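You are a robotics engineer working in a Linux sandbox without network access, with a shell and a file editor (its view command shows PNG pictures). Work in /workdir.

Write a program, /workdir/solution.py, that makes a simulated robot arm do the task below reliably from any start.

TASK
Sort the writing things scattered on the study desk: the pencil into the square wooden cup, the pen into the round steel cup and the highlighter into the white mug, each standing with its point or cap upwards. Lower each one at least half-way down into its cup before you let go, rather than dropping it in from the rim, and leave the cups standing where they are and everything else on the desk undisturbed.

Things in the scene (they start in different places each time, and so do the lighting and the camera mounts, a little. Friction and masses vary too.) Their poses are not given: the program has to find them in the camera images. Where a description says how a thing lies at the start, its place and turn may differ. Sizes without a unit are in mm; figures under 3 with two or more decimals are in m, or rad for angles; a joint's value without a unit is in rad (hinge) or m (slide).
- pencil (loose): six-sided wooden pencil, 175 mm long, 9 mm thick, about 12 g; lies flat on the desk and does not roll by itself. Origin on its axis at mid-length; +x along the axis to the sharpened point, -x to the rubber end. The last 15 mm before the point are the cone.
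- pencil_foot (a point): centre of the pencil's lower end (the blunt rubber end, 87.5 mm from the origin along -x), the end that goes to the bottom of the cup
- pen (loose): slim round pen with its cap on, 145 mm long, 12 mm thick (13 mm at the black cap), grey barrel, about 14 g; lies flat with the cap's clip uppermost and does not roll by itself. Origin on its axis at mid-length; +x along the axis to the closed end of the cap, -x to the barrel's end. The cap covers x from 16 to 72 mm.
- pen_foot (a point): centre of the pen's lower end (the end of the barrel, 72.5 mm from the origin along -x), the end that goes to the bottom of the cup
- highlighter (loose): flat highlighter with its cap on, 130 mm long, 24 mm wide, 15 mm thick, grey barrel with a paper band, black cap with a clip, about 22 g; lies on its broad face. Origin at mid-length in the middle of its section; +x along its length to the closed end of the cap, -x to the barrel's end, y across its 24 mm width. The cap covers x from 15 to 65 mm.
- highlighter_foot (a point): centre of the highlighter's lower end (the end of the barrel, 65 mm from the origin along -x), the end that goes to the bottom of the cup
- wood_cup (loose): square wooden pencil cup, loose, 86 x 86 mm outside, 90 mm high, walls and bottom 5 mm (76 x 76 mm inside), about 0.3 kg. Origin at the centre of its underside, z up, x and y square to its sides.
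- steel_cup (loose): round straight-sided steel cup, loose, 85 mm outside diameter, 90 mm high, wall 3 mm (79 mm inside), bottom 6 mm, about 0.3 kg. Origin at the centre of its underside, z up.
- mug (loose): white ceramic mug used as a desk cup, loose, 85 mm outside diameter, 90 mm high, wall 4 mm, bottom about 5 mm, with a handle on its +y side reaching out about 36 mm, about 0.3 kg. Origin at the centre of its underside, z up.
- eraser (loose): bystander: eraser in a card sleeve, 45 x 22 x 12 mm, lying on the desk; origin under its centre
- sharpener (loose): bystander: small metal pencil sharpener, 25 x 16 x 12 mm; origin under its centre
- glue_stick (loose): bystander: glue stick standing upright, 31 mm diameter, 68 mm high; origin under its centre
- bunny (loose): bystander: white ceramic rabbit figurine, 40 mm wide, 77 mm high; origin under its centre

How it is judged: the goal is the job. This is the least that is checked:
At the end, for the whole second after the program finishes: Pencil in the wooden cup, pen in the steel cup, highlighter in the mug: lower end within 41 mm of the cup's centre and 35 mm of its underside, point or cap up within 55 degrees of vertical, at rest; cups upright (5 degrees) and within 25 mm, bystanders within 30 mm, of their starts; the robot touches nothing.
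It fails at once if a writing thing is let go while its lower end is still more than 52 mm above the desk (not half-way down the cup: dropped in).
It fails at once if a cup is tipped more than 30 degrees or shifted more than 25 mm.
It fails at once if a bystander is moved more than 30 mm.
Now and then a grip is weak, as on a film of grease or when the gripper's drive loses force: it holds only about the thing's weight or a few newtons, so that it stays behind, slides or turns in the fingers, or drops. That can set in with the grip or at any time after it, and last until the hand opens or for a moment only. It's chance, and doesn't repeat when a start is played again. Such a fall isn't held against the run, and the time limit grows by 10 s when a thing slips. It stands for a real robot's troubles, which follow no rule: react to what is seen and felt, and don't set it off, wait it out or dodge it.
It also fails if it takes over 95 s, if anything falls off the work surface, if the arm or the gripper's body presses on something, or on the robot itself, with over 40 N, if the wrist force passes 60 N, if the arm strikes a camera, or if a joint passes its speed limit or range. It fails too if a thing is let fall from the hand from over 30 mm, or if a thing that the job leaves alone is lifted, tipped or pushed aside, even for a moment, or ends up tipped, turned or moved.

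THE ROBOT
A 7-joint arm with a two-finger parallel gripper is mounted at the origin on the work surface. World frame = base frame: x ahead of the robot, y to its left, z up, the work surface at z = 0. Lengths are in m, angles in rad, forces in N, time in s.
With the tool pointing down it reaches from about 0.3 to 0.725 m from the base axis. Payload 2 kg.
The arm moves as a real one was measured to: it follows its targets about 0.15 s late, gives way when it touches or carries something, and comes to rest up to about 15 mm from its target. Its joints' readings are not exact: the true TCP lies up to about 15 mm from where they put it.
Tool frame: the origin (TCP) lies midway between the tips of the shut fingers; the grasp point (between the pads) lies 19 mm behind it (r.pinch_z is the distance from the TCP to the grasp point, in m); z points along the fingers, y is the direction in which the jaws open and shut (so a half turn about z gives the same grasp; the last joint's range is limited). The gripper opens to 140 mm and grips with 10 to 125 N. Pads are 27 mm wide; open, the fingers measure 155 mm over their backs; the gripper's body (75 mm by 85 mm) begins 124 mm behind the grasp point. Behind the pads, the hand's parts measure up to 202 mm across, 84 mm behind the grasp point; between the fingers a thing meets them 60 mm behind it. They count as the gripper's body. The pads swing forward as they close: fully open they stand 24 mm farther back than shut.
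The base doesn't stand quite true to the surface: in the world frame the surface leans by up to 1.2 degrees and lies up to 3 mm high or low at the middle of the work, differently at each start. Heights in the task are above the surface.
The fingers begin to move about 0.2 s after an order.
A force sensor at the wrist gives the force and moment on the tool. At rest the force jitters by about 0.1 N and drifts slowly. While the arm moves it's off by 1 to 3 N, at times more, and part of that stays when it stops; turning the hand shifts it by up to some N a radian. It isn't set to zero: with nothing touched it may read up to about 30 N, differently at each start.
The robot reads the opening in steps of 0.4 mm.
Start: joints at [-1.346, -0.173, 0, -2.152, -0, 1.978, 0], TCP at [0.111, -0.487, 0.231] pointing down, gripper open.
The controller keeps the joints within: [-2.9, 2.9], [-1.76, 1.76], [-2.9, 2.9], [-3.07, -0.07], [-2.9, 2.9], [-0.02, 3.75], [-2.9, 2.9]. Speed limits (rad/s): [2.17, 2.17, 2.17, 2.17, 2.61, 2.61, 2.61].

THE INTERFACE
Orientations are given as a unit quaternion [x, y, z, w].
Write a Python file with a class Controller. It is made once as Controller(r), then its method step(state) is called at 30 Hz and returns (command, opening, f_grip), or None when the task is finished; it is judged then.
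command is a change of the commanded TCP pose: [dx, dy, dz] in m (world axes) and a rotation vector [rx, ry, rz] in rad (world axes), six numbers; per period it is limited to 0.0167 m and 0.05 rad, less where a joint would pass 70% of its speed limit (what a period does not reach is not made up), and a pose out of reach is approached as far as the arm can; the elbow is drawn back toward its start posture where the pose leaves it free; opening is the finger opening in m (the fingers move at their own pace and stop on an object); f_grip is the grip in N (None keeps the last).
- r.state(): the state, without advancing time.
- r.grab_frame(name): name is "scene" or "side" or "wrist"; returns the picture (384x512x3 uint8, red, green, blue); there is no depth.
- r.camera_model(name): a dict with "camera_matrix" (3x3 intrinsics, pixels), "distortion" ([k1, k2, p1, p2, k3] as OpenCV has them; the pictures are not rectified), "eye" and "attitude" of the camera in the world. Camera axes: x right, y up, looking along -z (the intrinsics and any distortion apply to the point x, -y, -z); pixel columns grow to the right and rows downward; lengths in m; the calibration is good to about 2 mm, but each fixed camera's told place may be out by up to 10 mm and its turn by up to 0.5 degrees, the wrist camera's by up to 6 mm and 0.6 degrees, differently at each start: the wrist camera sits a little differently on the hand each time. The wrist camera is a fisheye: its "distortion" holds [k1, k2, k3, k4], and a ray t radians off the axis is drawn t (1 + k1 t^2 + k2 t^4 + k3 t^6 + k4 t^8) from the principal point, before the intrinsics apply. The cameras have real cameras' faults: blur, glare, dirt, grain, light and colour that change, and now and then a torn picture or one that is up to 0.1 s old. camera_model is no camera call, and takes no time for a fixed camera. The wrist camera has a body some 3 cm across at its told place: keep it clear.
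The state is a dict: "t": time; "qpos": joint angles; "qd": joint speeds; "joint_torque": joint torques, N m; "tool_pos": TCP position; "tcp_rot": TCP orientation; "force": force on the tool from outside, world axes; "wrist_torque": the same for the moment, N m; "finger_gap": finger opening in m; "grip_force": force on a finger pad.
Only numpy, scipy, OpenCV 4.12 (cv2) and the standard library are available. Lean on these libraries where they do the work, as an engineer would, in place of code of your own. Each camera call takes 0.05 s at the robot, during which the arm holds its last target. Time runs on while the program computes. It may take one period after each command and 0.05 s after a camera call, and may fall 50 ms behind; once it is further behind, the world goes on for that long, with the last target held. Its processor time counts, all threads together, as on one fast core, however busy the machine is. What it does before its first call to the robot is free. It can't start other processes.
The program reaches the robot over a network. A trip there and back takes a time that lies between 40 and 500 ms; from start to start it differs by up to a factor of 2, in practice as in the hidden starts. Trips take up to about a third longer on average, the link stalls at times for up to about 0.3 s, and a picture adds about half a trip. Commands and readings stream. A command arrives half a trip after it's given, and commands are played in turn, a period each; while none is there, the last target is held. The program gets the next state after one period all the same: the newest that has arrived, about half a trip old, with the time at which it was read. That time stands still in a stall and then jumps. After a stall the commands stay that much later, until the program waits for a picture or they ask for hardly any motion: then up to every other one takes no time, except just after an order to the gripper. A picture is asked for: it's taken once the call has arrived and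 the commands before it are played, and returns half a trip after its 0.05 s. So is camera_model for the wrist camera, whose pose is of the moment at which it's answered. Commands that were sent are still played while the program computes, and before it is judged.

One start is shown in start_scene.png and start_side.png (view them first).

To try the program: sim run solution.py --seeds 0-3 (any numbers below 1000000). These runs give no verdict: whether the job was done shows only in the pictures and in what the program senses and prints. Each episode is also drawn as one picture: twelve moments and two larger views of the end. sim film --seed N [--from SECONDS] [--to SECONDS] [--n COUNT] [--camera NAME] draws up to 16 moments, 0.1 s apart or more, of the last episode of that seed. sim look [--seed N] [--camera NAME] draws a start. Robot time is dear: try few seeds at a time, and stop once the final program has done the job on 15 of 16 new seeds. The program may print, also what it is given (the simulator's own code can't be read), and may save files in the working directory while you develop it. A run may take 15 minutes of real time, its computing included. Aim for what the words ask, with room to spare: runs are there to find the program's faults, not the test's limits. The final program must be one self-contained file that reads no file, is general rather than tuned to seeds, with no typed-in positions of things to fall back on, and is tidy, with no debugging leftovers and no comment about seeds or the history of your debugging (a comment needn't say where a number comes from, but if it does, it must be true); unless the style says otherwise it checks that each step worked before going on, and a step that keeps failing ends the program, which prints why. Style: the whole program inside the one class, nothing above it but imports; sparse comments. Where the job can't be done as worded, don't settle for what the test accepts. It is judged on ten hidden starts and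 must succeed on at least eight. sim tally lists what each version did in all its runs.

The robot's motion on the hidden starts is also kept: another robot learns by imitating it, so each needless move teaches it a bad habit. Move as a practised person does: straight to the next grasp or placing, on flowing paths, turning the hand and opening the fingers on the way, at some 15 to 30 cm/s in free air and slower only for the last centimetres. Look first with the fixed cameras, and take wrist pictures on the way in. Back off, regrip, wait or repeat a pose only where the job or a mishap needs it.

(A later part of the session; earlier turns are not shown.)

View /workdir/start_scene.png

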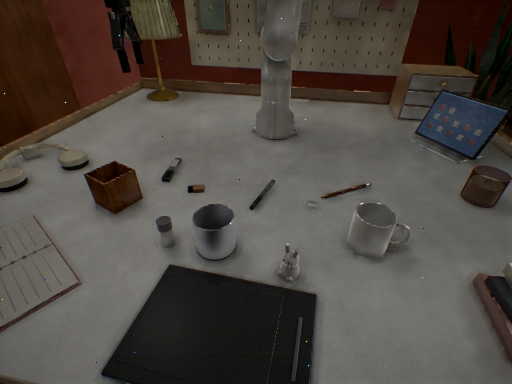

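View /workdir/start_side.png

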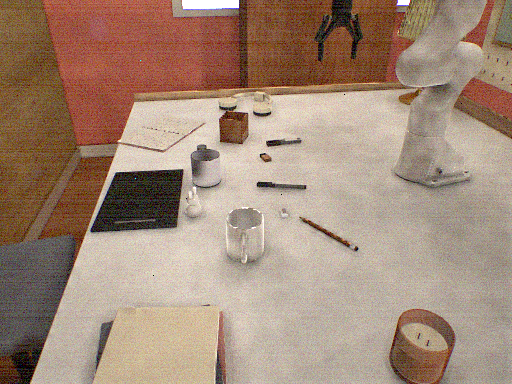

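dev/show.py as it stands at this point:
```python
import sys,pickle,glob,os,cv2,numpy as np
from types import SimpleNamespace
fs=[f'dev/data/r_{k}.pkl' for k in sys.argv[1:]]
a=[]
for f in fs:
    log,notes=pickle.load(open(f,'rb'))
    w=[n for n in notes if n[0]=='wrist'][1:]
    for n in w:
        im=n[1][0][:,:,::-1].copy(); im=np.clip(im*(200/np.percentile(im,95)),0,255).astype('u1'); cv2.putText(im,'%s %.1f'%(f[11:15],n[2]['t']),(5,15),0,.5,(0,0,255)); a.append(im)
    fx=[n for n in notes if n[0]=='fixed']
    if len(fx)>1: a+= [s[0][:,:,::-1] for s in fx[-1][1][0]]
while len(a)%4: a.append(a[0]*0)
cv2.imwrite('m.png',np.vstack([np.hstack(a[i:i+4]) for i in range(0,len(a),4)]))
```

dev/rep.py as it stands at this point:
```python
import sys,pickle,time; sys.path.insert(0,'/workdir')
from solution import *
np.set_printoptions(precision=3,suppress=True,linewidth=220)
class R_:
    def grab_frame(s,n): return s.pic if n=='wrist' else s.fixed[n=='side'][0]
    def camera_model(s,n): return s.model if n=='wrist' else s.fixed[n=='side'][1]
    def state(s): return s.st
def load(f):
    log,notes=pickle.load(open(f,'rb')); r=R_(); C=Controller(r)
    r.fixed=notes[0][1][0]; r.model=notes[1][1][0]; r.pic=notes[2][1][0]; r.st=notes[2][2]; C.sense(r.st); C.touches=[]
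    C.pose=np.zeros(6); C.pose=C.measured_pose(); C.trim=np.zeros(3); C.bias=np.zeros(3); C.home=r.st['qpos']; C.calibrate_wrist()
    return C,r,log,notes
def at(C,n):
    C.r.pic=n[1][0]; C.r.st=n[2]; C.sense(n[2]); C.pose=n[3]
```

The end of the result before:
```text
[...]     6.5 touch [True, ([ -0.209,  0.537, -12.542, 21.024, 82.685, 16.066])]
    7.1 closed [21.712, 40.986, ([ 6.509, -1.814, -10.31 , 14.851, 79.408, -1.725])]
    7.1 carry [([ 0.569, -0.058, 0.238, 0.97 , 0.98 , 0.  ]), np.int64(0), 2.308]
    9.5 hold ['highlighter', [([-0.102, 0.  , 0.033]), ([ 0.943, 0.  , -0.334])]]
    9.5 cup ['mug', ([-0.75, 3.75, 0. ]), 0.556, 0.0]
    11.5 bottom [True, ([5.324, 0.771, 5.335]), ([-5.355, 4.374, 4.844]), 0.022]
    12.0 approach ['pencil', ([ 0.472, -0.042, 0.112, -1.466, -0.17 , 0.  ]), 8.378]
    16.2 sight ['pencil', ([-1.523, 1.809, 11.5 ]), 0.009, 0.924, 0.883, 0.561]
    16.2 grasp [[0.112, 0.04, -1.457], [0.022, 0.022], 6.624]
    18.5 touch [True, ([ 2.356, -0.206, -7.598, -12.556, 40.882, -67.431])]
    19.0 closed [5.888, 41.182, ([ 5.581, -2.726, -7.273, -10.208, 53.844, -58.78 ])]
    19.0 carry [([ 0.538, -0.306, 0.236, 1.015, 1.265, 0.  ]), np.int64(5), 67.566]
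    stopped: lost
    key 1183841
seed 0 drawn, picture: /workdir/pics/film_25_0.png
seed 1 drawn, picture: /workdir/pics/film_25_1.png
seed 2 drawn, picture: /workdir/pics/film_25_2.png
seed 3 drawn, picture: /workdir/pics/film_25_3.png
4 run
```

```bash
cd /workdir; python3 dev/show.py 1209496 1063380 1293287 1183841; python3 dev/plot.py 1183841; sim film --seed 0 --from 17.4 --to 20 --n 9 --camera wrist; sim film --seed 3 --from 18.8 --to 21.2 --n 9 --camera wrist
```

View /workdir/m.png

View /workdir/p.png

View /workdir/pics/part_3_0.png

View /workdir/pics/part_4_3.png

```text
picture: /workdir/pics/part_3_0.png
picture: /workdir/pics/part_4_3.png
```

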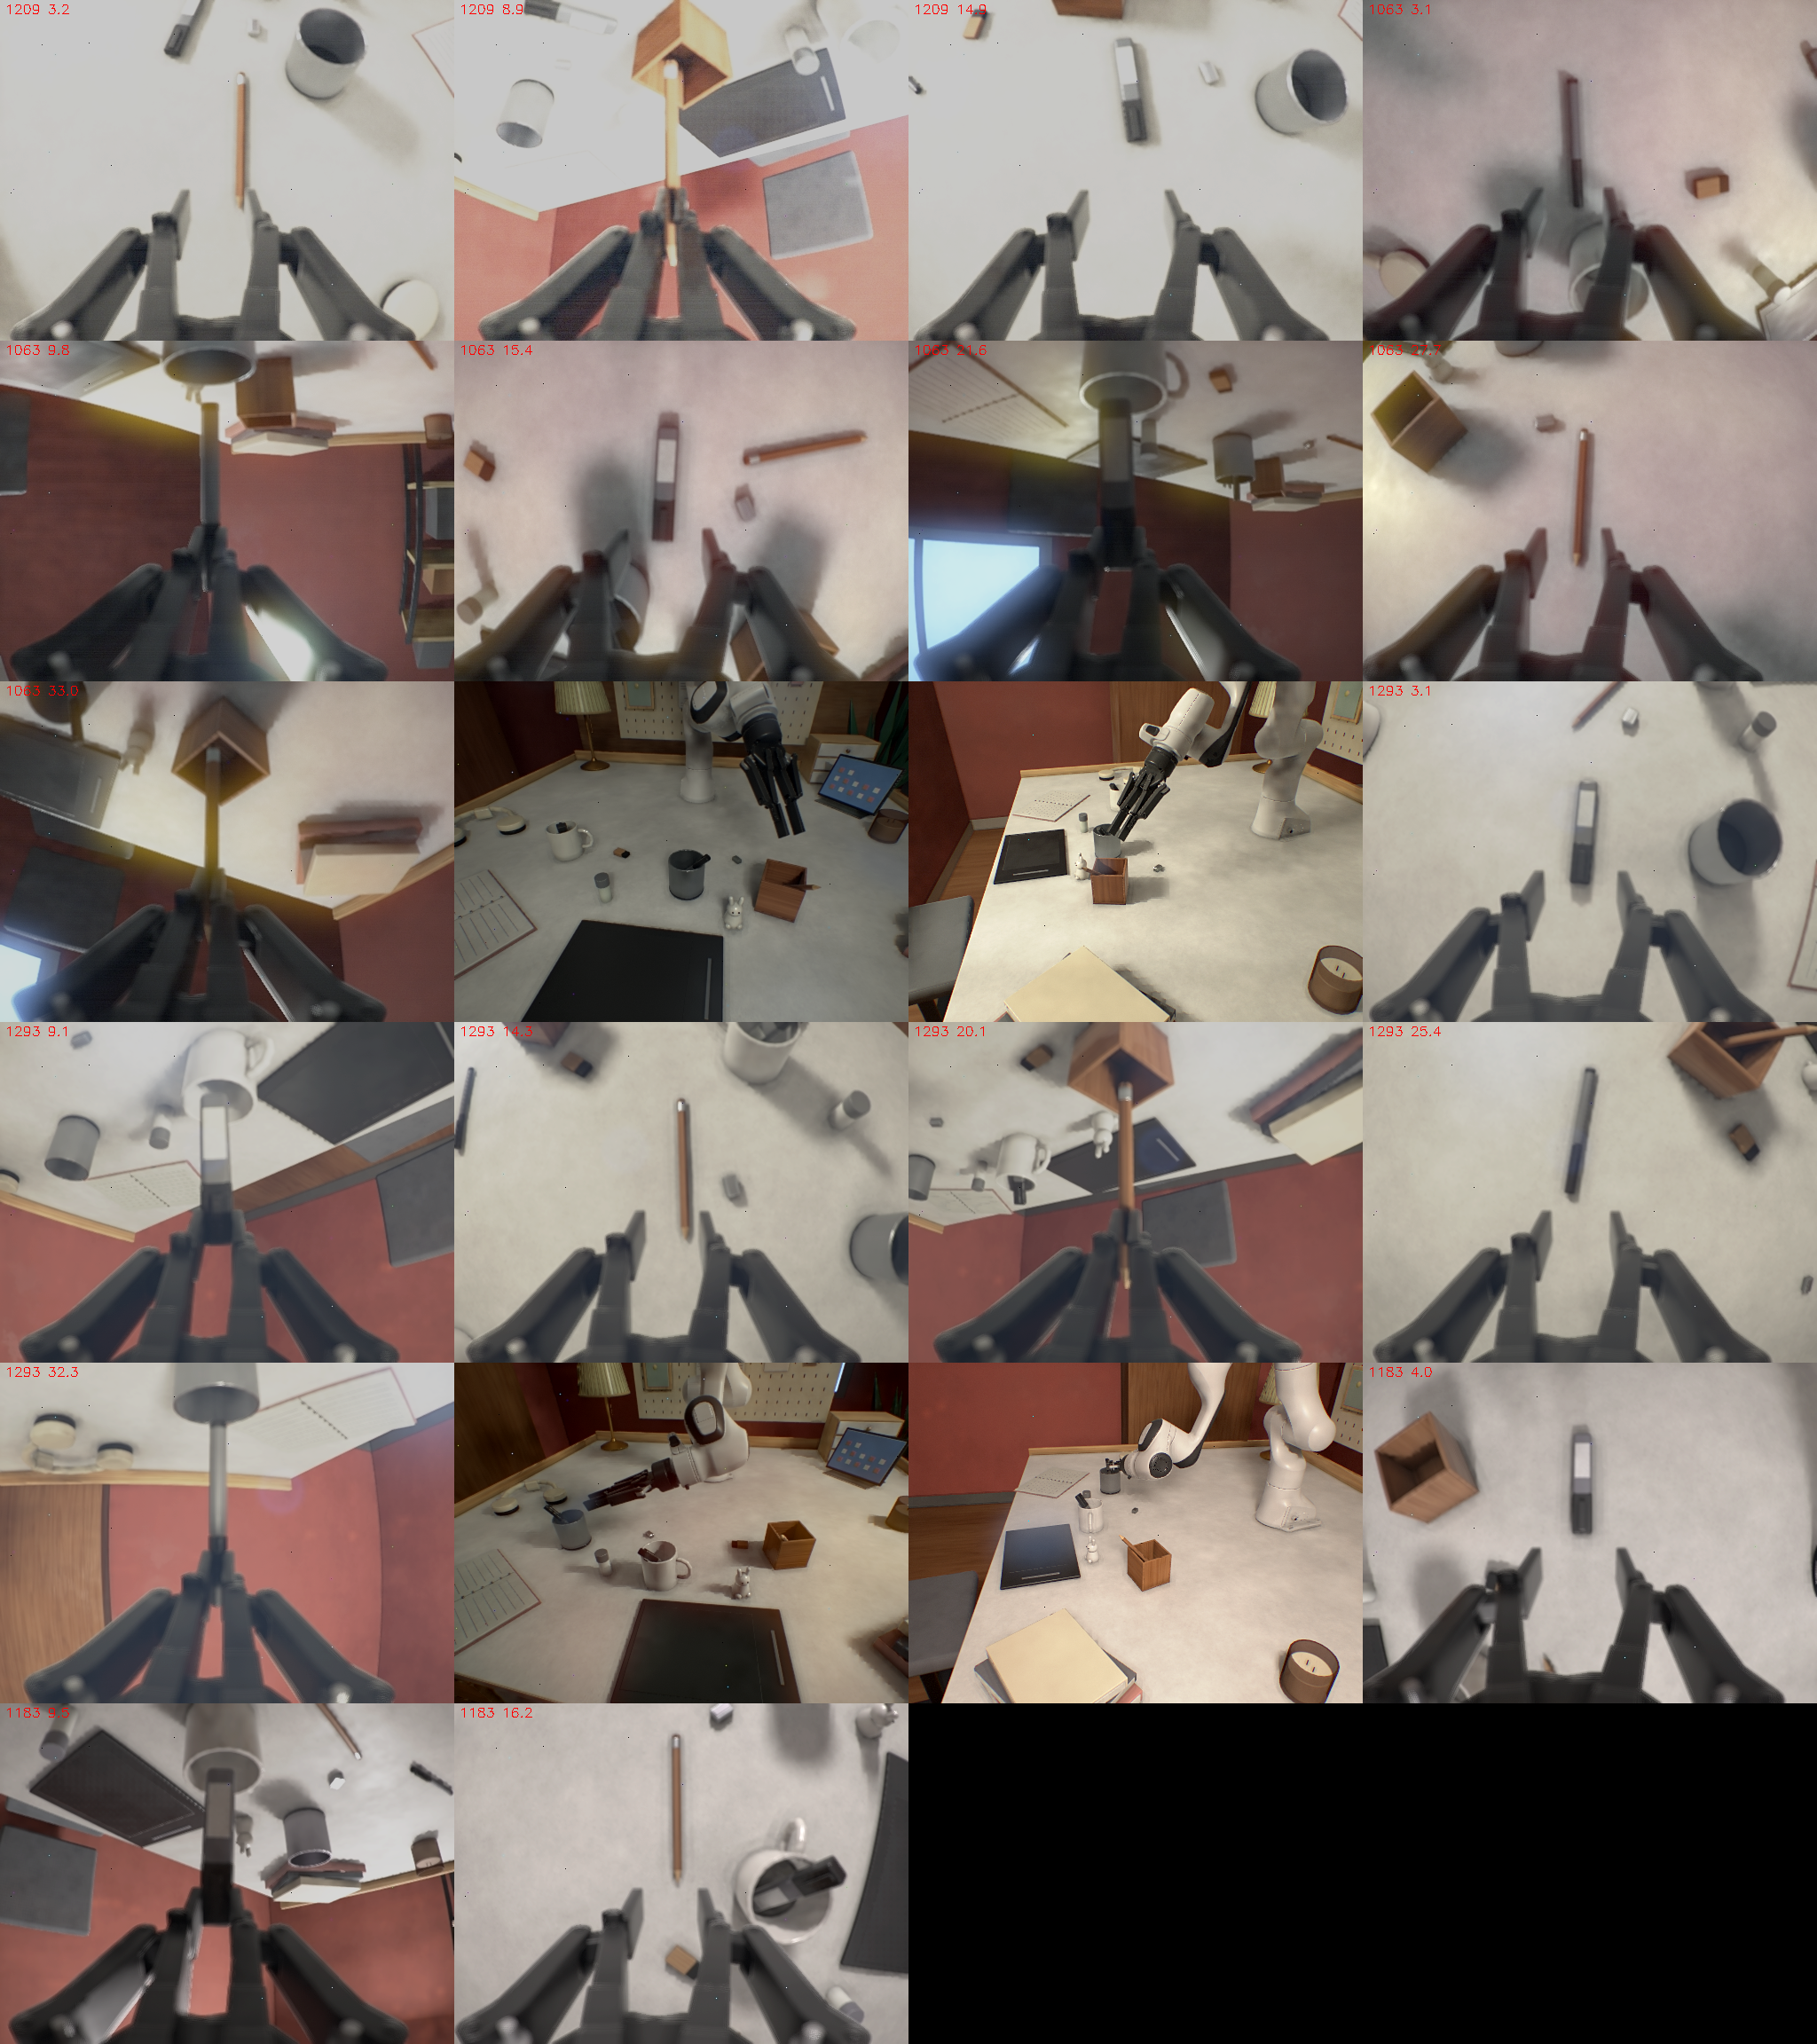

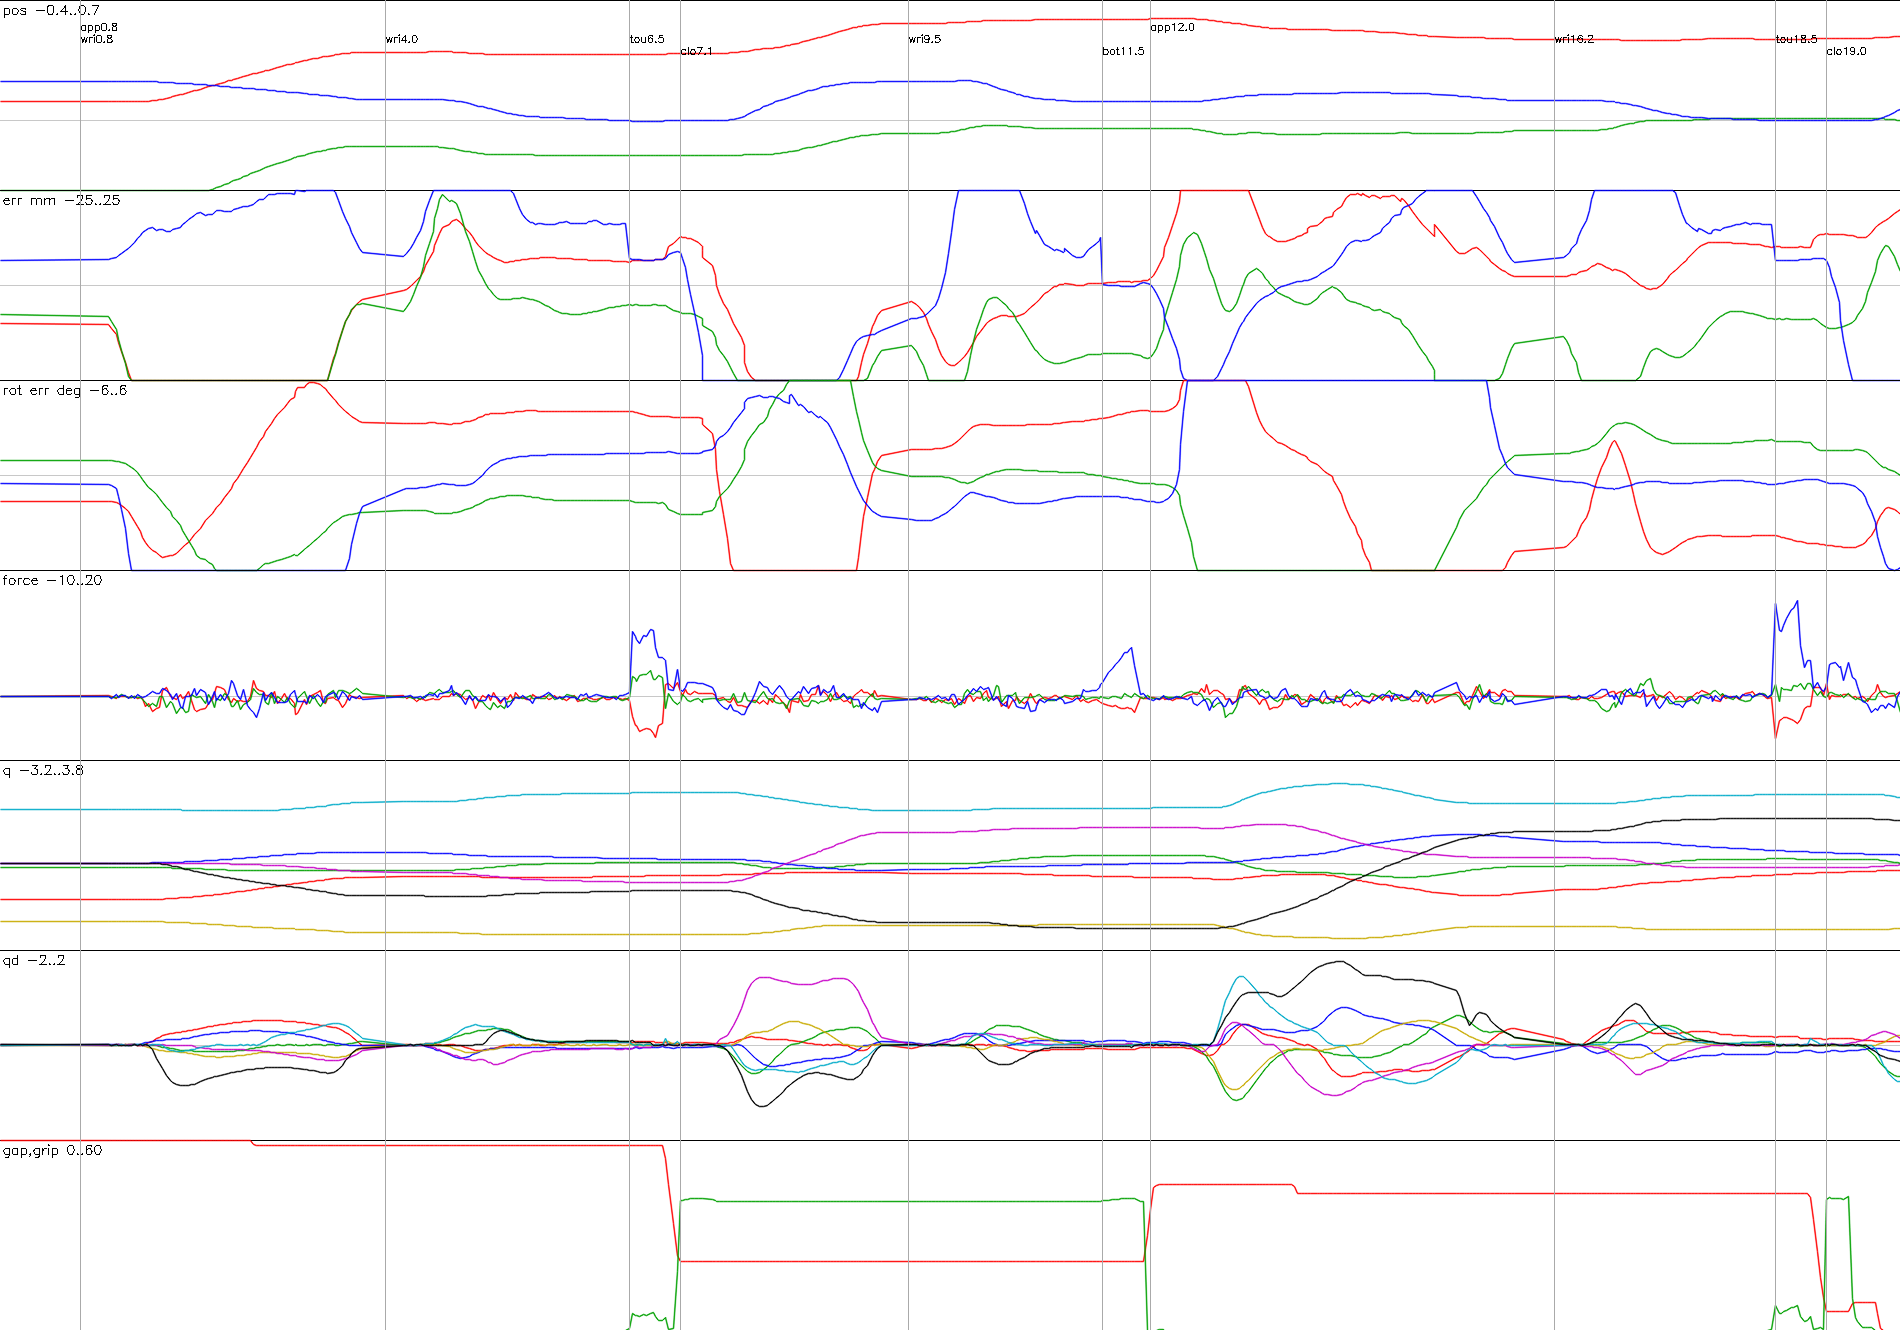

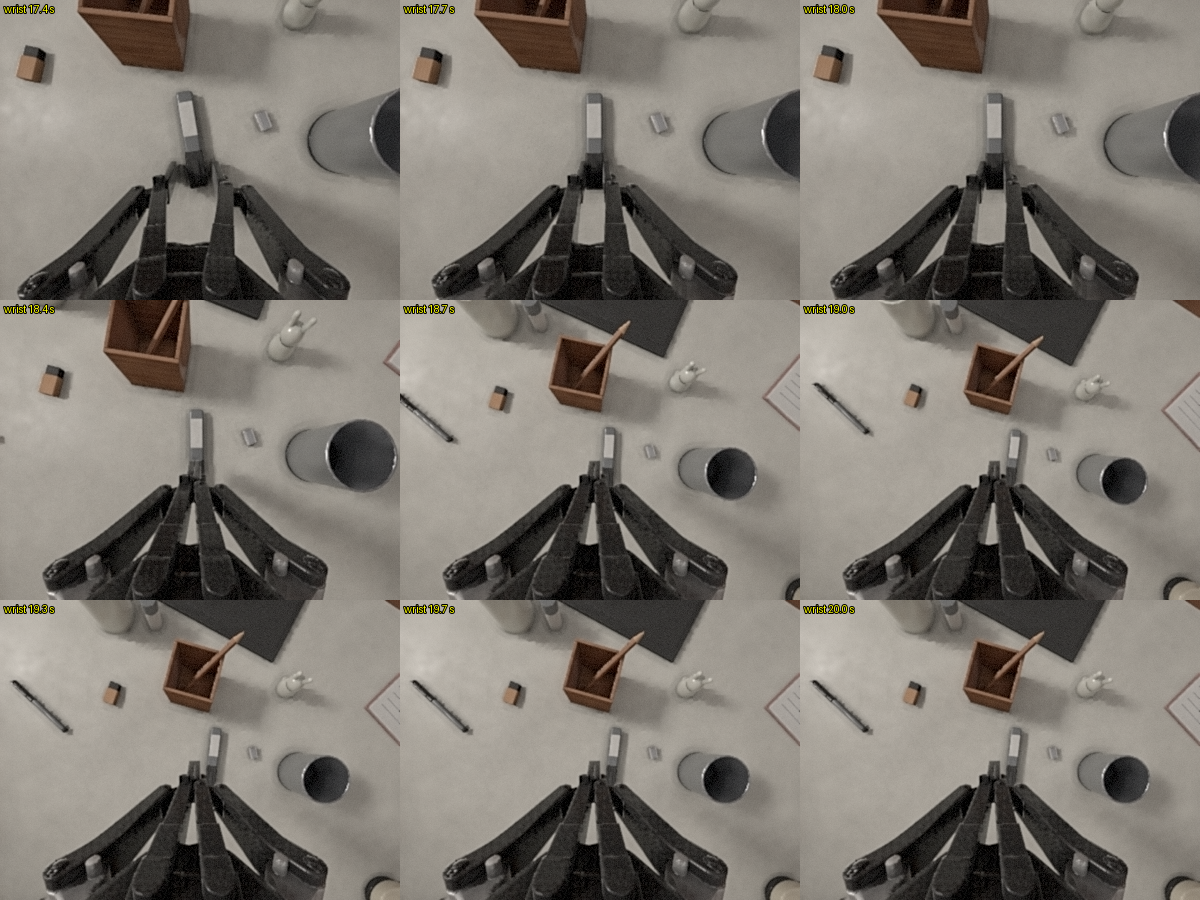

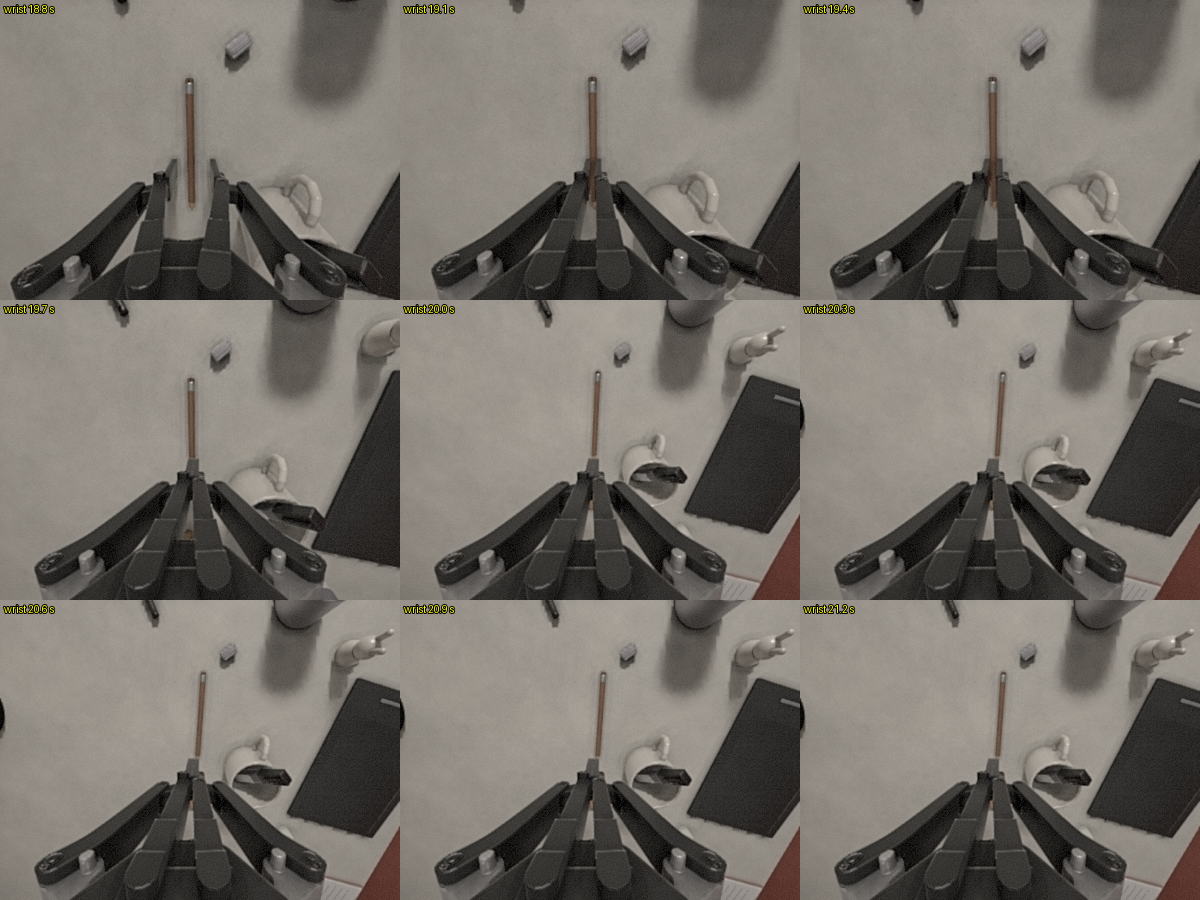

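```bash
cd /workdir; cat > dev/lean.py <<'E'
from rep import *
ims=[]
for k in sys.argv[1:]:
    C,r,log,notes=load(f'/workdir/dev/data/r_{k}.pkl'); cups=C.find_cups(C.fixed_views()); c=cups['wooden cup']
    F=np.array([l[0]['force'] for l in log]); F=np.linalg.norm(F-F[0],axis=1); 
    fx=[n for n in notes if n[0]=='fixed'][-1]
    if fx[2]['t']<log[-1][0]['t']-.5: continue
    r.fixed=fx[1][0]; V=C.fixed_views(); best=[]
    for j in range(4):
      for th in np.radians(np.arange(8,56,1.5)):
        d=C.heading(np.array(c.yaw+np.pi/4+j*np.pi/2)); ax=d*np.sin(th)+C.UP*np.cos(th); sc=0; P=[]
        for v,f in zip(V,c.fits):
            rim=f.base+.046*d+.092*C.UP; top=.175-.083/np.cos(th); s=np.linspace(.005,top-.01,14); side=np.cross(ax,rim-v.eye); side/=np.linalg.norm(side)
            pts=np.vstack([rim+s[:,None]*ax+side*w for w in(-.005,.005)]); sh=np.array(list(itertools.product((-.003,0,.003),repeat=3)))
            sc+=C.edge_score(v,pts,np.tile(ax,(28,1)),sh).max()*top**.5; P.append(C.project(v,np.array([rim,rim+top*ax])))
        best.append((sc,th,P))
    sc,th,P=max(best,key=lambda b:b[0]); print(k,'peak',round(F.max(),1),'at',log[F.argmax()][0]['t'],'lean',round(np.degrees(th)),'foot from centre',round(46-83*np.tan(th)),round(sc,2))
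    row=[]
    for v,f,p in zip(V,c.fits,P):
        u,w=C.project(v,f.base+.09*C.UP).astype(int); im=cv2.resize(cv2.getRectSubPix(v.rgb,(100,100),(float(u),float(w))),None,fx=3,fy=3,interpolation=cv2.INTER_CUBIC)[:,:,::-1]
        im=np.clip(im*200/np.percentile(im,90),0,255).astype('u1').copy()
        for q in p: cv2.circle(im,tuple(((q-[u,w]+50)*3).astype(int)),3,(0,255,0),1)
        row.append(im)
    ims.append(np.hstack(row))
while len(ims)%3: ims.append(ims[0]*0)
cv2.imwrite('/workdir/m.png',np.vstack([np.hstack(ims[i:i+3]) for i in range(0,len(ims),3)]))
E
cd dev; python3 lean.py 1063380 1293287; cd ..; python3 dev/plot.py 1293287
```

View /workdir/m.png

View /workdir/p.png

```text
1063380 peak 23.6 at 30.25 lean 46 foot from centre -38 0.27
1293287 peak 56.2 at 28.0 lean 52 foot from centre -58 0.36
```

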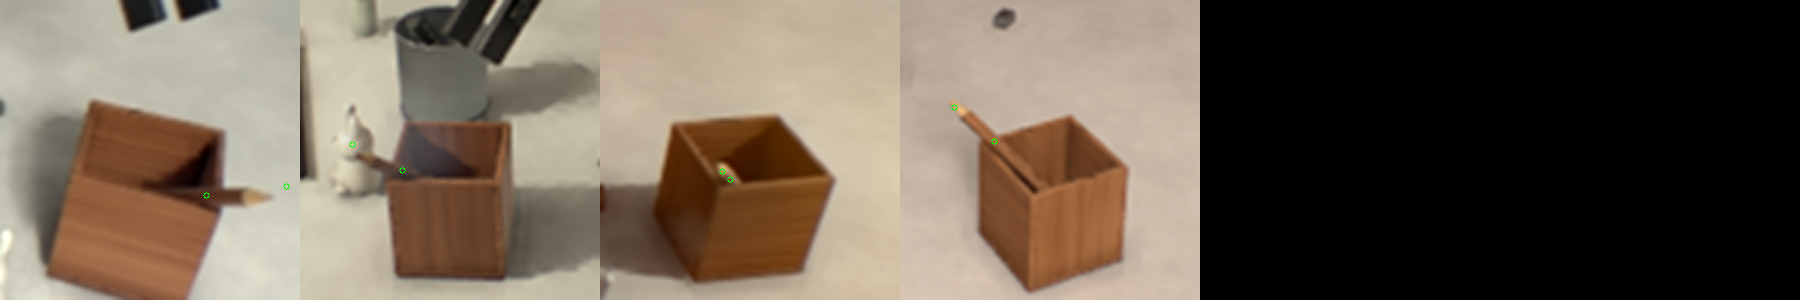

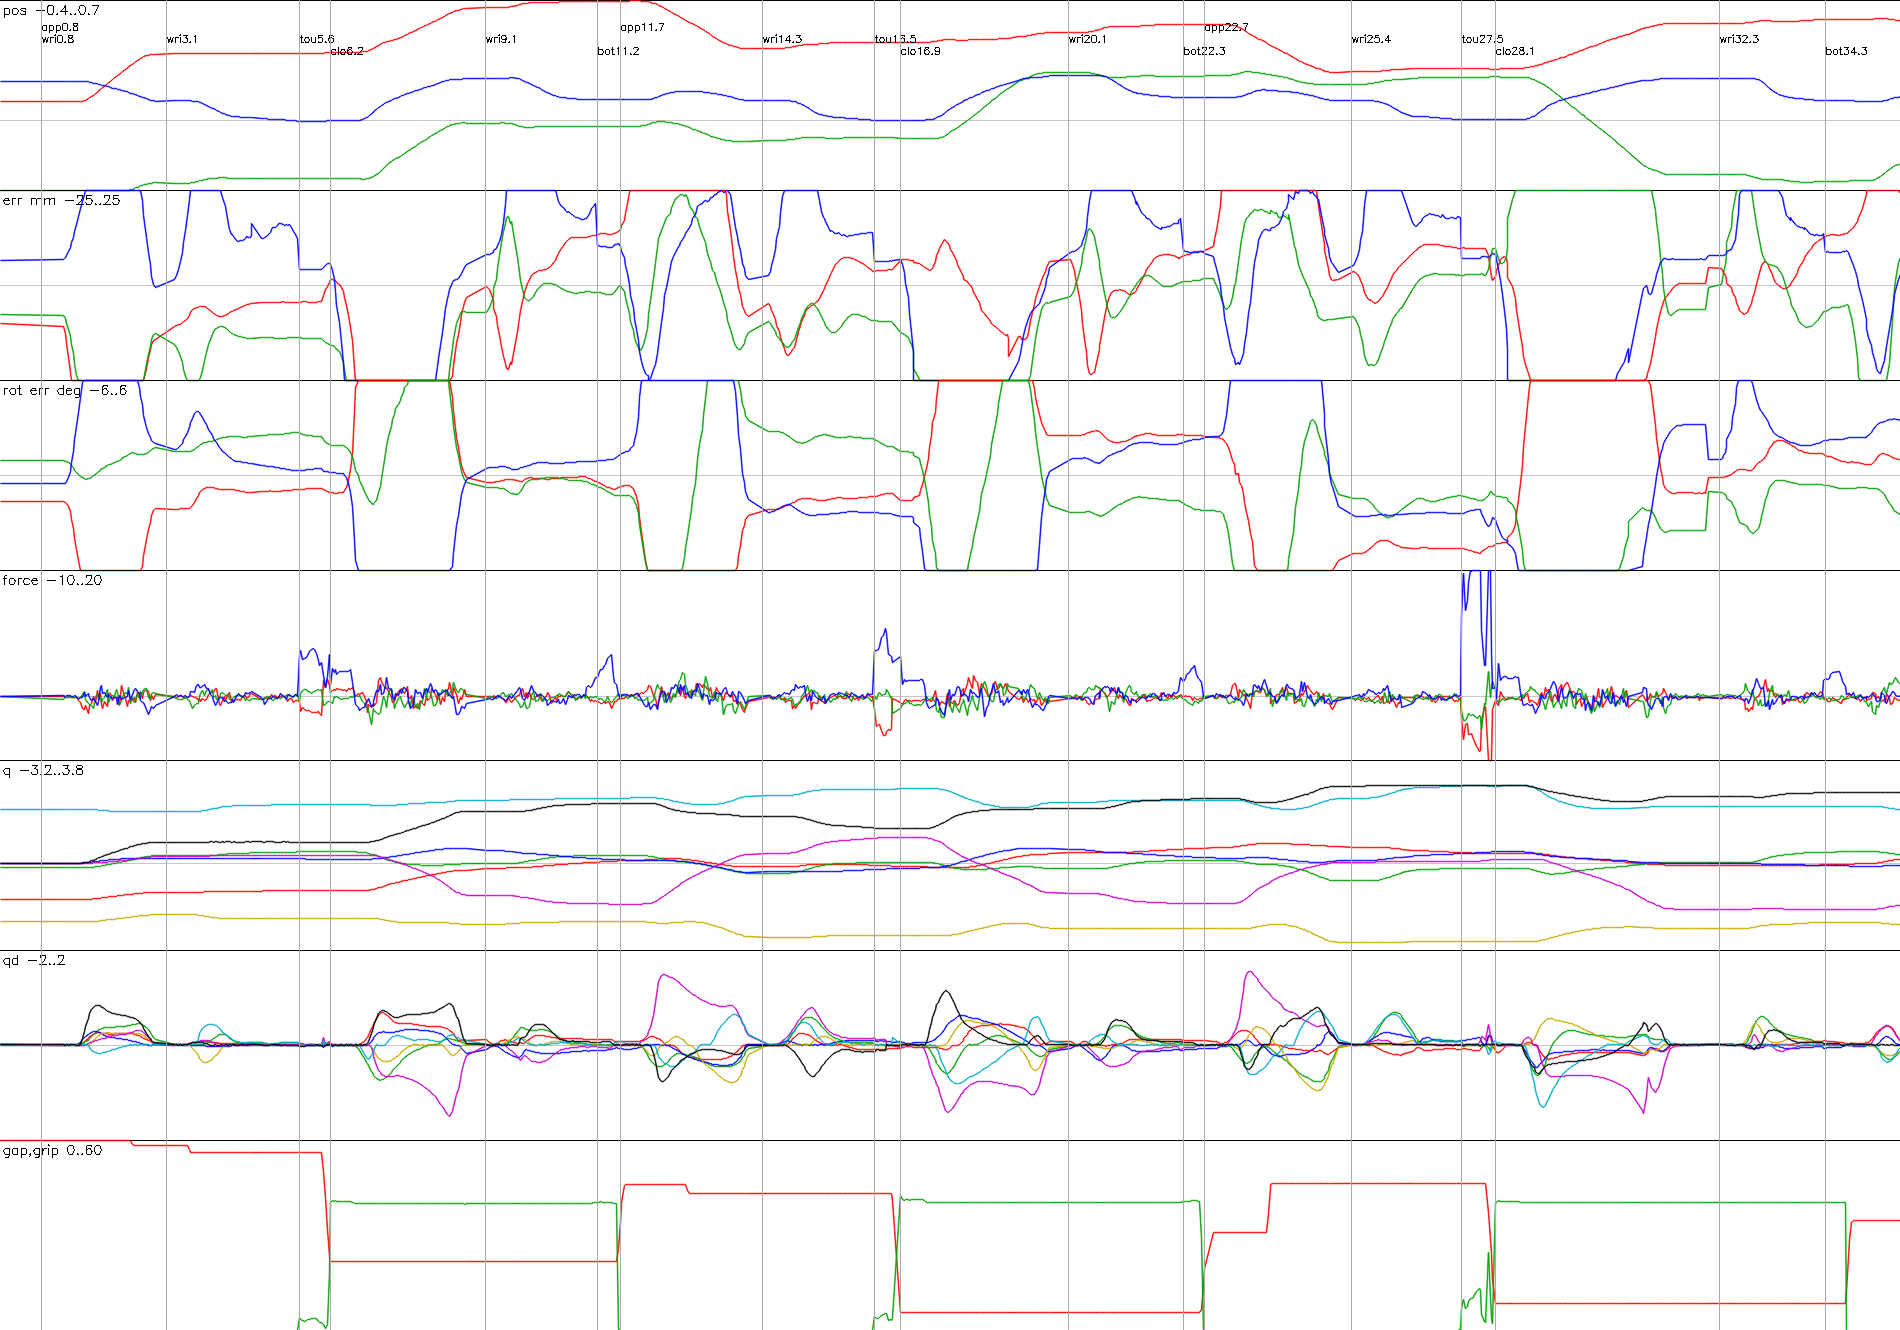

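```bash
cd /workdir; sim film --seed 1 --from 35.8 --to 38 --n 12 --camera wrist
```

View /workdir/pics/part_5_1.png

```text
picture: /workdir/pics/part_5_1.png
```

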